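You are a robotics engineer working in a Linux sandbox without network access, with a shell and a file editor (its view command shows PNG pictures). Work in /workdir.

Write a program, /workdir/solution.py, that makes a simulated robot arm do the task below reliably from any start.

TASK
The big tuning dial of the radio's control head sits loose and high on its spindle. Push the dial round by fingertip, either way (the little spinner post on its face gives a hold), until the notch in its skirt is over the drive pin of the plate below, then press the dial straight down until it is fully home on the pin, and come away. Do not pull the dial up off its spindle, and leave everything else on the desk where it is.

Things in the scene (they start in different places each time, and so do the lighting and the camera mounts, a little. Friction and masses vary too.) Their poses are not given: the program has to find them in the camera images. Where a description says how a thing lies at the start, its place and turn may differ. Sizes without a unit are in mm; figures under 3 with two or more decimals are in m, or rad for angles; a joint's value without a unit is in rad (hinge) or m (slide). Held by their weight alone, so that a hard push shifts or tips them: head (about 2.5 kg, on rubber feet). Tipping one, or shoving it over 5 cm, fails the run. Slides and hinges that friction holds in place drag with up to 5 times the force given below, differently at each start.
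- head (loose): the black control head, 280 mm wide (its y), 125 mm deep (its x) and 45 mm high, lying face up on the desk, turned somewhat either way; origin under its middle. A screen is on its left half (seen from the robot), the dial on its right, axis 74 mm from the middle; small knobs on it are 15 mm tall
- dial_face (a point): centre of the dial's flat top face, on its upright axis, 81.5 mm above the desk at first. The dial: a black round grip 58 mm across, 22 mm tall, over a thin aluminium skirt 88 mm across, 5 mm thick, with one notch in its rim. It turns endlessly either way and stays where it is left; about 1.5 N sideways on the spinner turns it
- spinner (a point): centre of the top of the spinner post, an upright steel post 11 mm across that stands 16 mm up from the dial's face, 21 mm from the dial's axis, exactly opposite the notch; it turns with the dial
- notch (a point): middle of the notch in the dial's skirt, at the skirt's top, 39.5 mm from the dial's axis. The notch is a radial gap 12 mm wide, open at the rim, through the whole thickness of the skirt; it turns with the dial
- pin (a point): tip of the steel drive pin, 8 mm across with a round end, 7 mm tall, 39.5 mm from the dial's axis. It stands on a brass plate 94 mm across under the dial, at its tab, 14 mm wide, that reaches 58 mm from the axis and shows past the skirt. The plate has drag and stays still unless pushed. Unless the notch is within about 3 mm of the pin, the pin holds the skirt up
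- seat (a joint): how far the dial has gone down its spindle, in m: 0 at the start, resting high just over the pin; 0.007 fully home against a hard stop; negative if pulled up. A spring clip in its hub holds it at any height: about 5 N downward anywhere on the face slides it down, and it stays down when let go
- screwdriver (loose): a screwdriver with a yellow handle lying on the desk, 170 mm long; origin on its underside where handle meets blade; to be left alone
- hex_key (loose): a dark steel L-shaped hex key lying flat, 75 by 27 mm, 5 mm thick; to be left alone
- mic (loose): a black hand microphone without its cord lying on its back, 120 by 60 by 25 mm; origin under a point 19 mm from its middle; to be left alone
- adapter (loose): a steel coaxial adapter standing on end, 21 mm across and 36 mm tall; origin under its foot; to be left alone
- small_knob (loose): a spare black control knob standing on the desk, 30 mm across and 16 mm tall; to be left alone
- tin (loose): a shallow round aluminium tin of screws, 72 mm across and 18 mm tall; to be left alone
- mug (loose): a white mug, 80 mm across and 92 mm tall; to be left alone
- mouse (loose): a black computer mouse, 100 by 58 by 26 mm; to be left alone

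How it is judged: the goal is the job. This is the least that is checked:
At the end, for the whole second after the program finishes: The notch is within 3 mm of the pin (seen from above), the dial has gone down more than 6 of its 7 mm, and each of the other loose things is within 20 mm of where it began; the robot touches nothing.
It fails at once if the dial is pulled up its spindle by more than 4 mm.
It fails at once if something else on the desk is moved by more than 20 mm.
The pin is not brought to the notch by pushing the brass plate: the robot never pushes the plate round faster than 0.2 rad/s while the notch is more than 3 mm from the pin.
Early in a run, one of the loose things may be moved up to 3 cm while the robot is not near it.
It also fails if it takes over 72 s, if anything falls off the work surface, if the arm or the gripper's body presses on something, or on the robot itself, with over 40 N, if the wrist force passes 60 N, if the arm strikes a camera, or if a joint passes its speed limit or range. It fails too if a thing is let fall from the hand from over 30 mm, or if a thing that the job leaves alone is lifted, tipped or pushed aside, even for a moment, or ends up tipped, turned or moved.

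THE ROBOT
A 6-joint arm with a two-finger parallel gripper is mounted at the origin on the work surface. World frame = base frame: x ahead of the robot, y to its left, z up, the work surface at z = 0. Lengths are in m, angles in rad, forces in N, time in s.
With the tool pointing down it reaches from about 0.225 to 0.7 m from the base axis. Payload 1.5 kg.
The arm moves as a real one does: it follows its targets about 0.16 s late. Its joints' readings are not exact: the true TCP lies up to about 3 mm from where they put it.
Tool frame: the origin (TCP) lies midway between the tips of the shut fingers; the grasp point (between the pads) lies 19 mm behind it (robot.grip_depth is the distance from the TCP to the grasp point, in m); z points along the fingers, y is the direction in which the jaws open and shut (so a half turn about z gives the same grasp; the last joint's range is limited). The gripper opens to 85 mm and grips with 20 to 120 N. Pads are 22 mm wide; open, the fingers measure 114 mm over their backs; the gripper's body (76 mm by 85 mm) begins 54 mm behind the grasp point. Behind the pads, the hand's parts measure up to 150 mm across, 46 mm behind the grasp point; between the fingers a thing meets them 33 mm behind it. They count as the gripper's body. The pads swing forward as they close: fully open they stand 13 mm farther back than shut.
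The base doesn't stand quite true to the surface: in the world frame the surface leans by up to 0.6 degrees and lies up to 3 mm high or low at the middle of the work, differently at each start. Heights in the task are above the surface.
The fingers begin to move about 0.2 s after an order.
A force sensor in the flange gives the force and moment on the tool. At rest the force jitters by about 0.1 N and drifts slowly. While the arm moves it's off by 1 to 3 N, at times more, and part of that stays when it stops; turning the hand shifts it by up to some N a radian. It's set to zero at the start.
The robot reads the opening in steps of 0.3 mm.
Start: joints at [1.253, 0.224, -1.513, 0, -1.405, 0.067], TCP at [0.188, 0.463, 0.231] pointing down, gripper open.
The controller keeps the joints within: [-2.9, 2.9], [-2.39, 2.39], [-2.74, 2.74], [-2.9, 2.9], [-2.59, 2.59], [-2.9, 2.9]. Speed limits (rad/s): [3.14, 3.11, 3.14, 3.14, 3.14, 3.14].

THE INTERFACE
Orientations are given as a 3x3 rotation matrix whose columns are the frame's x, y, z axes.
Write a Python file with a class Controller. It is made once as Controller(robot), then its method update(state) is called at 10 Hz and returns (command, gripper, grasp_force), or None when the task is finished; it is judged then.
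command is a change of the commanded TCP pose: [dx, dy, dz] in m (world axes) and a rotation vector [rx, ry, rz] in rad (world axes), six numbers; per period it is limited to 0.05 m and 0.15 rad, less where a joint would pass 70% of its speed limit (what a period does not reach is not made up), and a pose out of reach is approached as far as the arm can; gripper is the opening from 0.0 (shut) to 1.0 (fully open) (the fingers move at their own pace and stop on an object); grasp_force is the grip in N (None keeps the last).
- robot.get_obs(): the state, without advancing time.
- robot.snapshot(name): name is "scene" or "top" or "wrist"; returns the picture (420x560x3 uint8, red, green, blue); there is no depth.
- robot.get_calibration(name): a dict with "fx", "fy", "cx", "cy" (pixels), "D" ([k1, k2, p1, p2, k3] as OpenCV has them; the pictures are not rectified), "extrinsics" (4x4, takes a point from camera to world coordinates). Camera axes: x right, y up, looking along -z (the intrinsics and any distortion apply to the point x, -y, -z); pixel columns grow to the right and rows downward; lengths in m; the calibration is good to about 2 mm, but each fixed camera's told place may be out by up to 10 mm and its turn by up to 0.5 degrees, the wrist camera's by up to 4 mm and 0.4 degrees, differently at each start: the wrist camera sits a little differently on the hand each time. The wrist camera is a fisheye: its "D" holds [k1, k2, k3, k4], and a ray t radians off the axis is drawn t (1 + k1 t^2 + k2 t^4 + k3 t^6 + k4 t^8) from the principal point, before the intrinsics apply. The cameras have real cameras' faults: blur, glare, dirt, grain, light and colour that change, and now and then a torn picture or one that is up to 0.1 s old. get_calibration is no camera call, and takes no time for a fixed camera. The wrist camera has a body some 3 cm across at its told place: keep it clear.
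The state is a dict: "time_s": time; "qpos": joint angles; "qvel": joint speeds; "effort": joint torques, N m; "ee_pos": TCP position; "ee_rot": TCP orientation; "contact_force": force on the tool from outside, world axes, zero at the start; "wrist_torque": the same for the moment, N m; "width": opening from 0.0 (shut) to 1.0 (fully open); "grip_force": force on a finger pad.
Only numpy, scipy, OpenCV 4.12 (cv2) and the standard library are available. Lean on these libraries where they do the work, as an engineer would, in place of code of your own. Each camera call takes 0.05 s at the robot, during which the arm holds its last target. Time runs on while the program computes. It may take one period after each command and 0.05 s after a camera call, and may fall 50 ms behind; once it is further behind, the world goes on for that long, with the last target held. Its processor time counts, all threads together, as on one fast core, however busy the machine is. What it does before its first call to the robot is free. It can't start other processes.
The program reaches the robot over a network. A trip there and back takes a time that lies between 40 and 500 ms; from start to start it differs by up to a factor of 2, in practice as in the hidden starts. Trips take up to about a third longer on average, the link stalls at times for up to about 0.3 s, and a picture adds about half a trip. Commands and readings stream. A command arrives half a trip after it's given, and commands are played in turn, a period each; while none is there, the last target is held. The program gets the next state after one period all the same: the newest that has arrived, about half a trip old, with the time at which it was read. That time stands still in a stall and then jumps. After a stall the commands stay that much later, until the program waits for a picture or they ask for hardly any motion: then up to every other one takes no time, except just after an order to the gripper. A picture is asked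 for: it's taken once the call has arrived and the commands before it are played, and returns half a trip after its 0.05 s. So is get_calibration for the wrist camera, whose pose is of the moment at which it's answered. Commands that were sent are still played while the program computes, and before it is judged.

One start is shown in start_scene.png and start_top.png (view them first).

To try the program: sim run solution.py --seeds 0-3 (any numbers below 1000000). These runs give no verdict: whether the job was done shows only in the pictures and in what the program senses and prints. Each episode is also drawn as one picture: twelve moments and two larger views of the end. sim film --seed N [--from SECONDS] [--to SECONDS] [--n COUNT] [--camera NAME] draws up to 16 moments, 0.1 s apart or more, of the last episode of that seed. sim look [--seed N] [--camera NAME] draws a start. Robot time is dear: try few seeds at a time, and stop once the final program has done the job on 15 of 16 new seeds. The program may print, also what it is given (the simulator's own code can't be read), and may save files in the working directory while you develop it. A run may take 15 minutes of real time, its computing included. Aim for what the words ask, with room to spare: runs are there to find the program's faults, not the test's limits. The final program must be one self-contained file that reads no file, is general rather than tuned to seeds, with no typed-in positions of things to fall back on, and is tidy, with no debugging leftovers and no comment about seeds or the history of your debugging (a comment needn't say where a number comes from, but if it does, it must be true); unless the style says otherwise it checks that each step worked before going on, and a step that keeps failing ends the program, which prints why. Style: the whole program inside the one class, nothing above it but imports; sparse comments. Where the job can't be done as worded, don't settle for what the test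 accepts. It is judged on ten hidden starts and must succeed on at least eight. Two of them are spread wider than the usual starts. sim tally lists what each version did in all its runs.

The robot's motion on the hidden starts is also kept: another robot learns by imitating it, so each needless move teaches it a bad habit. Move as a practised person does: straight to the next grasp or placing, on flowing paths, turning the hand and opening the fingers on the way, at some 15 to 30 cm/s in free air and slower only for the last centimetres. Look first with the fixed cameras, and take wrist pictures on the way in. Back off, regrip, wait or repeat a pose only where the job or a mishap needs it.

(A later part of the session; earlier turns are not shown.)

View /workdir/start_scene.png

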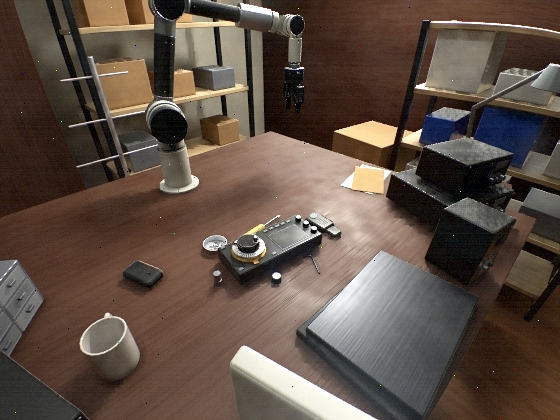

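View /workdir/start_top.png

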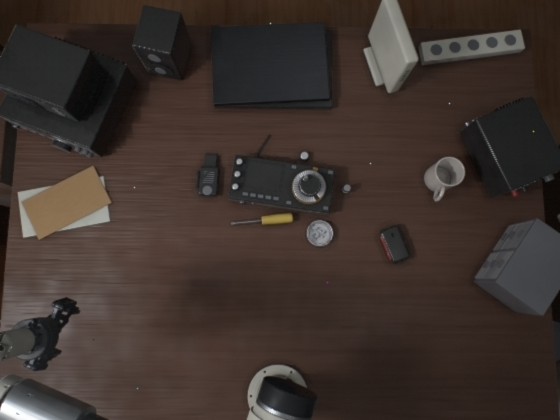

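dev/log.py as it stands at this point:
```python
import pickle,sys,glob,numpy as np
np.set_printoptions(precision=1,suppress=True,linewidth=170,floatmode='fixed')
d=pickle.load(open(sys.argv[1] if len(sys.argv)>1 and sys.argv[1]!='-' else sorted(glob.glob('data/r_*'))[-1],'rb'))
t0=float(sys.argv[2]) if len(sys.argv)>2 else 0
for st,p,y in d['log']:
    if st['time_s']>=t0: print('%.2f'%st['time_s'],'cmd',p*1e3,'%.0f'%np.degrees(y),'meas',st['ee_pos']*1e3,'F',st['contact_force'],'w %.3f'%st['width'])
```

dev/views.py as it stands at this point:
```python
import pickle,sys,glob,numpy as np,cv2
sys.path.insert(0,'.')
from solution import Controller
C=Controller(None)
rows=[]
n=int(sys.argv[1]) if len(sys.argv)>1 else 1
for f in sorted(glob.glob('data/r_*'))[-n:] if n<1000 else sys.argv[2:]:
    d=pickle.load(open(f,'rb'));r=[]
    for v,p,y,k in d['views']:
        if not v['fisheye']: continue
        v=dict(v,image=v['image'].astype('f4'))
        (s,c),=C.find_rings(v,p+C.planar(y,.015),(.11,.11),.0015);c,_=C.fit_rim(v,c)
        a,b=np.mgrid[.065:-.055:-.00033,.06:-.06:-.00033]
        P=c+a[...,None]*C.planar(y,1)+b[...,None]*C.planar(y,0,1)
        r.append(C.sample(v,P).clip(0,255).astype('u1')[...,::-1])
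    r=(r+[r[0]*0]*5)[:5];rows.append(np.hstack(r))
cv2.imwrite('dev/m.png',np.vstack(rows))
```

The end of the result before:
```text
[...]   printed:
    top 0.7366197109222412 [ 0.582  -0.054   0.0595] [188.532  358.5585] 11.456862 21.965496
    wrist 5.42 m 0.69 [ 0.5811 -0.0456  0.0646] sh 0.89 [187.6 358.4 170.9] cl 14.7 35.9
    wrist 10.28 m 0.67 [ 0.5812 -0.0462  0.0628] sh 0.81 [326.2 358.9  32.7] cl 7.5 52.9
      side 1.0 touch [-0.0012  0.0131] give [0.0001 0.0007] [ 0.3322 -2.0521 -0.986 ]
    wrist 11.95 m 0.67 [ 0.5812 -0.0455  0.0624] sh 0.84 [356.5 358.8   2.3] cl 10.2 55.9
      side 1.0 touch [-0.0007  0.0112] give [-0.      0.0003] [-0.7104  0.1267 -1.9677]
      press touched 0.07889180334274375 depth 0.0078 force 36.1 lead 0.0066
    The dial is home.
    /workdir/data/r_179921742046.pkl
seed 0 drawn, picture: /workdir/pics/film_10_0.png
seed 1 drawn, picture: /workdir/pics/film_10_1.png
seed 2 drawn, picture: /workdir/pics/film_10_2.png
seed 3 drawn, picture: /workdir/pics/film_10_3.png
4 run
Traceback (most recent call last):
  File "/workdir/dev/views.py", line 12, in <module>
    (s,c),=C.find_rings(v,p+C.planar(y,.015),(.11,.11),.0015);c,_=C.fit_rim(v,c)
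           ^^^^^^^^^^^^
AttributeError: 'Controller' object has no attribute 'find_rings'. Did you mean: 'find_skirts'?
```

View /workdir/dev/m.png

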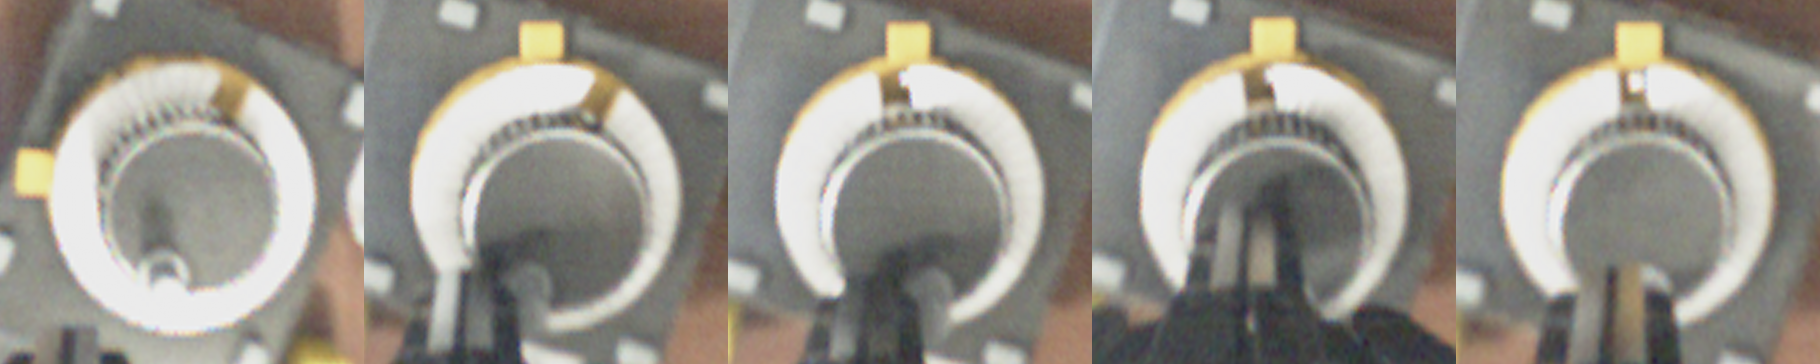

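```bash
cd /workdir; sed -i 's/(s,c),=C.find_rings(v,p+C.planar(y,.015),(.11,.11),.0015)/s,c=next(C.find_skirts(v,p+C.planar(y,.015),(.125,.125),.0015,1))/' dev/views.py; python3 dev/views.py 4; python3 dev/log.py data/r_179921742019.pkl 5.5 | head -130; echo;  python3 dev/log.py data/r_179921742834.pkl 5.5 | head -50
```

View /workdir/dev/m.png

```text
5.58 cmd [579.2  -1.2  94.6] -130 meas [579.5  -3.5 119.6] F [-3.2  2.1  0.6] w 0.000
5.69 cmd [579.2  -1.2  91.6] -130 meas [579.8  -2.5 115.6] F [-2.1  1.5  0.3] w 0.000
5.80 cmd [578.9  -1.0  90.0] -130 meas [580.4  -1.6 110.3] F [-2.2  1.4  0.7] w 0.000
5.89 cmd [578.2  -0.4  89.5] -130 meas [579.9  -1.3 103.9] F [-2.0  1.1  0.4] w 0.000
5.96 cmd [577.0   0.6  89.5] -130 meas [579.6  -1.1  99.6] F [-2.7  1.8 -0.0] w 0.000
6.10 cmd [575.7   1.8  89.5] -129 meas [579.3  -0.9  93.6] F [-2.3  1.8 -0.0] w 0.000
6.19 cmd [574.4   3.6  89.5] -128 meas [579.1  -0.8  91.5] F [-2.3  1.4  0.4] w 0.000
6.26 cmd [573.1   5.7  89.5] -125 meas [578.8  -0.5  90.7] F [-1.5  0.6  0.5] w 0.000
6.38 cmd [572.1   7.9  89.5] -121 meas [577.2   0.5  88.8] F [-2.2  1.2 -0.0] w 0.000
6.49 cmd [571.3  10.0  89.5] -117 meas [575.4   1.7  86.9] F [-1.4  0.5  1.2] w -0.000
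6.58 cmd [570.2  12.4  89.5] -111 meas [574.8   3.0  87.3] F [-0.5  0.3 -0.6] w -0.000
6.70 cmd [568.8  14.9  89.5] -105 meas [573.3   5.4  88.2] F [-0.3  0.5 -1.4] w -0.000
6.79 cmd [566.8  17.5  89.5] -98 meas [572.3   7.3  88.4] F [-0.3  0.8 -0.9] w -0.000
6.88 cmd [564.5  19.9  89.5] -91 meas [571.4   9.3  88.3] F [-0.3  0.2  0.1] w -0.000
6.99 cmd [561.8  22.2  89.5] -84 meas [570.3  11.7  88.3] F [-1.1 -0.6 -0.1] w -0.000
7.07 cmd [558.7  24.1  89.5] -77 meas [569.3  13.6  88.3] F [-1.8 -0.1 -0.7] w -0.000
7.20 cmd [555.3  25.6  89.5] -69 meas [567.0  16.9  88.2] F [-1.8 -0.5 -0.4] w -0.000
7.28 cmd [551.8  26.7  89.5] -62 meas [565.2  19.0  88.3] F [-1.7 -1.1  0.9] w -0.000
7.39 cmd [548.3  27.3  89.5] -54 meas [562.4  21.5  88.3] F [-1.7 -0.4 -0.6] w -0.000
7.50 cmd [544.9  27.4  89.5] -47 meas [559.3  23.7  88.3] F [-0.8 -0.5 -0.4] w -0.000
7.59 cmd [541.6  27.1  89.5] -40 meas [556.3  25.3  88.3] F [-0.3 -0.7  0.8] w -0.000
7.69 cmd [538.7  26.5  89.5] -34 meas [552.9  26.6  88.4] F [-1.2 -0.4 -0.8] w -0.000
7.79 cmd [536.1  25.7  89.5] -29 meas [549.4  27.4  88.4] F [-1.3  0.8 -0.8] w -0.000
7.90 cmd [533.9  24.8  89.5] -24 meas [545.6  27.8  88.4] F [-2.5 -0.2 -0.4] w -0.000
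7.99 cmd [532.2  24.0  89.5] -20 meas [542.5  27.8  88.4] F [-2.0  2.0  0.0] w -0.000
8.08 cmd [531.0  23.3  89.5] -17 meas [539.6  27.6  88.4] F [-2.0  2.2  0.4] w -0.000
8.18 cmd [530.2  22.8  89.5] -15 meas [536.8  27.2  88.4] F [-1.7  1.0  0.3] w -0.000
8.29 cmd [530.0  22.6  89.5] -14 meas [534.2  26.9  88.4] F [-1.7  1.4 -0.6] w -0.000
8.39 cmd [530.0  22.6  89.5] -14 meas [532.4  26.7  88.4] F [-0.3  0.2 -0.8] w -0.000
8.50 cmd [530.0  22.6  89.5] -14 meas [530.9  26.5  88.5] F [-0.4 -0.9 -0.6] w -0.000
8.56 cmd [530.0  22.6  89.5] -14 meas [530.4  26.5  88.5] F [-0.8 -0.3 -0.8] w -0.000
8.69 cmd [529.9  22.4  89.5] -14 meas [529.7  26.3  88.8] F [-0.7 -0.2 -0.7] w -0.000
9.09 cmd [529.6  21.7  89.5] -14 meas [529.9  23.0  89.8] F [-1.5 -0.8 -0.2] w 0.000
9.16 cmd [529.3  20.7  89.5] -14 meas [530.0  22.9  89.9] F [-1.4 -0.9 -0.4] w 0.000
9.30 cmd [528.8  19.5  89.5] -14 meas [530.0  22.8  90.0] F [-1.5 -0.9 -0.4] w 0.000
9.36 cmd [528.3  18.1  89.5] -14 meas [530.0  22.7  90.1] F [-1.4 -0.7 -0.0] w 0.000
9.49 cmd [527.7  16.5  89.5] -14 meas [529.8  22.0  90.2] F [-1.7 -1.0 -0.1] w 0.000
9.59 cmd [527.1  15.0  89.5] -14 meas [529.1  21.1  90.0] F [-1.9 -0.9  0.0] w 0.000
9.62 cmd [526.5  13.4  89.5] -14 meas [529.1  20.9  90.0] F [-1.8  0.7  0.4] w -0.000
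9.80 cmd [526.0  12.0  89.5] -14 meas [528.0  19.1  90.0] F [-4.9  4.5  1.8] w -0.000
9.89 cmd [525.5  10.8  89.5] -14 meas [527.4  17.9  90.0] F [-3.8  3.0  0.1] w -0.000
10.00 cmd [525.1   9.8  89.5] -14 meas [527.0  16.4  89.9] F [-3.5  2.2  0.4] w -0.000
10.07 cmd [524.9   9.1  89.5] -14 meas [526.9  15.1  89.9] F [-3.3  2.1 -0.3] w -0.000
10.19 cmd [524.8   8.9  89.5] -14 meas [526.4  13.2  90.0] F [-3.2  1.2 -0.5] w -0.000
10.28 cmd [524.8   8.9  89.5] -14 meas [526.0  11.9  90.0] F [-2.8  1.4 -0.7] w -0.000
10.40 cmd [524.8   8.9  89.5] -14 meas [525.5  10.5  90.0] F [-3.0  1.2 -0.7] w -0.000
10.48 cmd [524.8   8.9  89.5] -14 meas [525.3   9.8  90.0] F [-2.8  0.9 -1.1] w -0.000
10.59 cmd [524.8   8.6  89.5] -14 meas [525.1   9.3  90.1] F [-2.6  0.7 -0.8] w -0.000
11.05 cmd [524.8   7.9  89.5] -14 meas [525.0   9.2  90.1] F [-2.1  0.8 -1.1] w -0.000
11.15 cmd [524.7   7.3  89.5] -14 meas [525.0   9.2  90.1] F [-2.1  0.7 -1.3] w -0.000
11.25 cmd [524.7   7.0  89.5] -14 meas [525.0   9.2  90.1] F [-2.2  0.9 -1.3] w -0.000
11.34 cmd [524.7   7.0  89.5] -14 meas [524.9   9.1  90.1] F [-2.2  0.9 -1.3] w -0.000
11.42 cmd [524.7   7.0  89.5] -14 meas [524.9   8.6  90.1] F [-2.3  1.0 -0.4] w -0.000
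11.52 cmd [524.7   7.0  89.5] -14 meas [524.9   7.9  90.1] F [-2.4  0.6 -0.8] w -0.000
11.64 cmd [527.7   7.2  89.5] -14 meas [524.9   7.4  90.1] F [-2.6  1.1 -0.8] w -0.000
12.07 cmd [534.3   7.5  89.5] -14 meas [524.9   7.3  90.1] F [-2.5  0.7 -0.6] w -0.000
12.15 cmd [540.9   7.1  89.5] -14 meas [524.9   7.3  90.1] F [-2.4  0.8 -0.3] w -0.000
12.24 cmd [545.2   5.9  89.5] -14 meas [524.9   7.3  90.1] F [-2.4  0.7 -0.5] w -0.000
12.36 cmd [547.0   4.4  89.5] -14 meas [525.8   7.3  90.4] F [-2.4 -0.3  0.1] w -0.000
12.47 cmd [547.3   3.7  89.5] -14 meas [534.2   7.6  91.7] F [-2.2 -1.4  0.0] w 0.000
12.56 cmd [547.3   3.7  88.0] -14 meas [539.5   7.3  91.2] F [-2.0 -1.0  0.1] w 0.000
12.66 cmd [547.3   3.7  86.5] -14 meas [544.0   6.4  90.2] F [-1.6 -1.4  0.5] w 0.000
12.77 cmd [547.3   3.7  85.0] -14 meas [546.4   4.9  89.7] F [-1.8 -0.7  0.1] w 0.000
12.86 cmd [547.3   3.7  84.8] -14 meas [547.1   4.0  89.8] F [-2.4 -0.9  0.3] w 0.000
12.97 cmd [547.3   3.7  84.2] -14 meas [547.1   3.7  89.2] F [-2.3 -0.8  0.1] w 0.000
13.08 cmd [547.3   3.7  83.1] -14 meas [546.7   3.7  88.1] F [-1.6 -0.9 -0.1] w 0.000
13.17 cmd [547.3   3.7  82.2] -14 meas [546.7   3.7  87.2] F [-2.0 -1.1  0.6] w 0.000
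13.27 cmd [547.3   3.7  81.6] -14 meas [547.7   3.8  86.6] F [-2.2 -0.6  0.3] w 0.000
13.38 cmd [547.3   3.7  81.2] -14 meas [548.4   3.8  86.2] F [-1.8 -1.1  0.2] w 0.000
13.48 cmd [547.3   3.7  80.6] -14 meas [549.0   3.8  85.6] F [-2.4 -1.2  0.4] w 0.000
13.57 cmd [547.3   3.7  79.5] -14 meas [548.9   3.8  84.5] F [-2.1 -1.1  0.0] w 0.000
13.67 cmd [547.3   3.7  78.2] -14 meas [548.2   3.8  83.2] F [-1.1 -0.9  0.1] w 0.000
13.77 cmd [547.3   3.7  77.4] -14 meas [547.8   3.8  82.4] F [-1.2 -0.8 -0.4] w 0.000
13.88 cmd [547.3   3.7  76.7] -14 meas [547.7   3.8  81.7] F [-1.3 -1.0 -0.1] w 0.000
13.97 cmd [547.3   3.7  75.7] -14 meas [547.6   3.7  80.7] F [-1.4 -0.8 -0.0] w 0.000
14.07 cmd [547.3   3.7  74.8] -14 meas [547.7   3.8  80.0] F [-3.2  0.4  9.8] w 0.000
14.18 cmd [547.3   3.7  74.5] -14 meas [547.8   3.8  79.8] F [-4.5  0.3 10.1] w 0.000
14.26 cmd [547.3   3.7  73.9] -14 meas [547.9   3.8  79.4] F [-4.8  0.3 10.2] w 0.000
14.38 cmd [547.3   3.7  72.5] -14 meas [547.8   3.8  78.1] F [-4.4  0.4 10.3] w 0.000
14.46 cmd [547.3   3.7  71.7] -14 meas [547.8   3.8  77.5] F [-4.4  0.6 10.2] w 0.000
14.57 cmd [547.3   3.7  70.8] -14 meas [547.8   3.8  76.7] F [-4.5  0.7 10.6] w 0.000
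14.65 cmd [547.3   3.7  70.3] -14 meas [547.8   3.8  76.3] F [-4.2  0.6 10.7] w 0.000
14.78 cmd [547.3   3.7  69.0] -14 meas [547.8   3.8  75.2] F [-4.7  0.9 10.4] w 0.000
14.88 cmd [547.3   3.7  67.7] -14 meas [547.8   3.8  74.1] F [-4.7  0.6 10.2] w 0.000
14.97 cmd [547.3   3.7  66.9] -14 meas [547.8   3.8  73.3] F [-4.7  0.5 10.4] w 0.000
15.07 cmd [547.3   3.7  66.5] -14 meas [547.9   3.8  72.9] F [-5.9  1.6 16.1] w 0.000
15.17 cmd [547.3   3.7  66.4] -14 meas [548.0   3.8  72.7] F [-8.1  1.9 21.5] w 0.000
15.28 cmd [547.3   3.7  66.2] -14 meas [548.2   3.8  72.5] F [-10.2   2.2  29.3] w 0.000
15.36 cmd [547.3   3.7  66.1] -14 meas [548.3   3.8  72.4] F [-11.5   2.7  33.8] w 0.000
15.47 cmd [547.3   3.7  66.0] -14 meas [548.4   3.8  72.4] F [-12.7   2.7  37.5] w 0.000
15.57 cmd [547.3   3.7  66.0] -14 meas [548.4   3.8  72.3] F [-13.2   3.0  38.5] w 0.000
15.68 cmd [547.6   3.8  67.1] -14 meas [548.4   3.9  72.3] F [-13.3   3.1  39.7] w 0.000
15.78 cmd [548.6   4.1  70.3] -14 meas [548.4   3.9  72.3] F [-13.6   3.0  40.1] w 0.000
15.88 cmd [549.8   4.4  75.5] -14 meas [548.5   3.9  72.3] F [-13.8   3.1  40.7] w 0.000
15.98 cmd [551.2   4.8  82.6] -14 meas [548.5   3.9  72.3] F [-13.9   3.2  40.8] w 0.000
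16.08 cmd [552.5   5.2  91.3] -14 meas [548.5   3.9  72.3] F [-14.1   3.1  41.0] w 0.000
16.18 cmd [553.5   5.5 101.4] -14 meas [548.5   3.9  72.3] F [-14.1   3.2  40.4] w 0.000
16.25 cmd [554.3   5.7 112.1] -14 meas [548.2   3.8  72.7] F [-8.1  0.4 16.6] w 0.000
16.38 cmd [554.7   5.8 122.5] -14 meas [548.1   3.8  75.1] F [-1.6 -1.1 -0.7] w 0.000
16.48 cmd [554.9   5.9 131.4] -14 meas [549.3   3.9  82.8] F [-1.7 -1.8 -0.6] w 0.000
16.54 cmd [555.0   5.9 137.7] -14 meas [550.9   4.0  89.4] F [-1.8 -1.7 -0.2] w 0.000
16.67 cmd [555.0   5.9 140.0] -14 meas [553.5   4.1 105.1] F [-1.7 -0.9 -1.5] w 0.000
16.77 cmd [555.0   5.9 140.0] -14 meas [554.6   4.2 117.6] F [-2.5 -1.2 -0.6] w 0.000

5.53 cmd [655.6  89.2  89.5] 158 meas [657.5  96.3  91.7] F [1.3 6.3 0.5] w 0.000
5.63 cmd [655.5  87.1  89.5] 156 meas [657.2  95.9  90.4] F [0.8 6.4 0.5] w 0.000
5.68 cmd [655.7  85.2  89.5] 153 meas [656.9  95.2  89.7] F [0.7 6.5 0.2] w 0.000
5.82 cmd [656.2  83.3  89.5] 149 meas [655.8  93.0  87.8] F [ 0.8  6.2 -0.1] w 0.000
5.93 cmd [656.5  81.1  89.5] 144 meas [655.3  90.9  86.7] F [1.8 7.8 1.8] w -0.000
6.02 cmd [656.6  78.6  89.5] 139 meas [655.3  89.3  87.4] F [ 2.0  7.9 -0.9] w -0.000
6.13 cmd [656.5  75.8  89.5] 133 meas [655.3  87.0  88.3] F [1.5 7.8 0.8] w -0.000
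6.22 cmd [656.1  72.8  89.5] 127 meas [655.6  85.2  88.4] F [1.1 7.3 0.7] w -0.000
6.32 cmd [655.2  69.7  89.5] 120 meas [655.9  83.3  88.4] F [1.0 6.7 0.4] w -0.000
6.42 cmd [654.0  66.5  89.5] 113 meas [656.1  81.0  88.4] F [2.0 7.5 1.1] w -0.000
6.53 cmd [652.3  63.4  89.5] 106 meas [656.3  78.5  88.4] F [1.8 6.1 2.5] w -0.000
6.62 cmd [650.1  60.5  89.5] 99 meas [655.9  75.7  88.4] F [2.0 6.1 1.3] w -0.000
6.72 cmd [647.6  57.8  89.5] 91 meas [655.4  72.8  88.4] F [1.3 5.0 2.0] w -0.000
6.83 cmd [644.7  55.5  89.5] 83 meas [654.4  69.5  88.4] F [0.9 6.2 0.3] w -0.000
6.91 cmd [641.5  53.5  89.5] 76 meas [653.5  67.2  88.4] F [0.8 5.3 1.2] w -0.000
7.03 cmd [638.1  52.1  89.5] 68 meas [651.4  63.4  88.4] F [1.8 4.8 1.4] w -0.000
7.13 cmd [634.6  51.1  89.5] 60 meas [649.3  60.6  88.5] F [1.2 5.2 2.7] w -0.000
7.23 cmd [631.1  50.6  89.5] 53 meas [646.8  58.0  88.5] F [2.0 3.2 1.0] w -0.000
7.33 cmd [627.7  50.5  89.5] 46 meas [644.2  55.9  88.6] F [1.3 2.3 2.0] w -0.000
7.42 cmd [624.4  50.8  89.5] 39 meas [641.3  54.1  88.6] F [1.4 2.2 1.4] w -0.000
7.53 cmd [621.5  51.5  89.5] 33 meas [637.4  52.4  88.7] F [1.4 1.4 1.1] w -0.000
7.63 cmd [618.8  52.4  89.5] 27 meas [634.0  51.4  88.7] F [1.3 0.6 1.8] w -0.000
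7.72 cmd [616.5  53.4  89.5] 22 meas [630.8  50.9  88.7] F [1.3 0.2 2.2] w -0.000
7.78 cmd [614.5  54.5  89.5] 17 meas [628.9  50.7  88.7] F [ 0.4 -0.4  2.2] w -0.000
7.93 cmd [612.9  55.5  89.5] 14 meas [624.2  50.0  88.8] F [ 0.3 -0.4  2.1] w -0.000
8.03 cmd [611.7  56.4  89.5] 10 meas [621.4  49.6  88.8] F [-1.2  0.8  1.8] w -0.000
8.13 cmd [610.8  57.2  89.5] 8 meas [618.9  49.3  88.8] F [-0.3  0.3  1.6] w -0.000
8.22 cmd [610.3  57.6  89.5] 7 meas [616.9  49.4  88.8] F [-1.5  0.0  1.2] w -0.000
8.32 cmd [610.1  57.8  89.5] 6 meas [615.0  50.2  88.9] F [-2.2 -1.3  1.8] w -0.000
8.41 cmd [610.1  57.8  89.5] 6 meas [613.4  51.0  88.9] F [-2.2 -1.2  2.2] w -0.000
8.52 cmd [610.1  57.8  89.5] 6 meas [612.0  51.9  88.9] F [-3.8 -1.6  2.6] w -0.000
8.60 cmd [610.1  57.8  89.5] 6 meas [611.2  52.4  88.9] F [-4.0 -1.2  2.4] w -0.000
8.73 cmd [610.0  58.0  89.5] 6 meas [610.3  53.3  89.0] F [-4.8 -3.8  2.3] w -0.000
9.21 cmd [609.8  58.6  89.5] 6 meas [609.5  54.5  89.1] F [-7.6 -6.7  2.8] w -0.000
9.31 cmd [609.6  59.5  89.5] 6 meas [609.5  54.5  89.1] F [-7.5 -6.5  2.8] w -0.000
9.42 cmd [609.2  60.7  89.5] 6 meas [609.5  54.5  89.1] F [-7.5 -6.6  2.8] w -0.000
9.49 cmd [608.8  62.0  89.5] 6 meas [609.5  54.5  89.1] F [-7.5 -6.5  2.7] w -0.000
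9.62 cmd [608.3  63.5  89.5] 6 meas [609.5  54.8  89.2] F [-8.4 -7.8  4.2] w -0.000
9.72 cmd [607.9  65.1  89.5] 6 meas [609.1  55.2  89.2] F [-8.6 -8.3  4.2] w -0.000
9.81 cmd [607.4  66.8  89.5] 6 meas [608.6  55.9  89.2] F [-10.5  -9.8   5.3] w -0.000
9.92 cmd [606.9  68.4  89.5] 6 meas [608.1  56.9  89.2] F [-9.6 -8.2  3.3] w -0.000
10.01 cmd [606.4  69.9  89.5] 6 meas [607.6  58.4  89.2] F [-9.8 -8.5  3.9] w -0.000
10.09 cmd [606.0  71.3  89.5] 6 meas [607.0  59.8  89.2] F [-10.2  -8.0   5.1] w -0.000
10.18 cmd [605.7  72.4  89.5] 6 meas [606.5  61.5  89.2] F [-8.5 -5.4  3.7] w -0.000
10.27 cmd [605.4  73.3  89.5] 6 meas [606.5  63.5  89.1] F [-6.5 -4.0  1.7] w -0.000
10.41 cmd [605.2  73.9  89.5] 6 meas [606.7  66.9  89.3] F [-5.1 -2.6 -0.3] w -0.000
10.51 cmd [605.1  74.1  89.5] 6 meas [606.3  69.4  89.5] F [-4.1 -2.0 -0.9] w -0.000
10.62 cmd [605.1  74.1  89.5] 6 meas [606.1  71.6  89.8] F [-3.5 -1.8 -1.7] w -0.000
10.72 cmd [605.1  74.1  89.5] 6 meas [606.0  72.9  90.0] F [-3.6 -2.1 -1.4] w -0.000
10.80 cmd [605.1  74.1  89.5] 6 meas [605.8  73.7  90.1] F [-3.1 -1.9 -1.2] w -0.000
```

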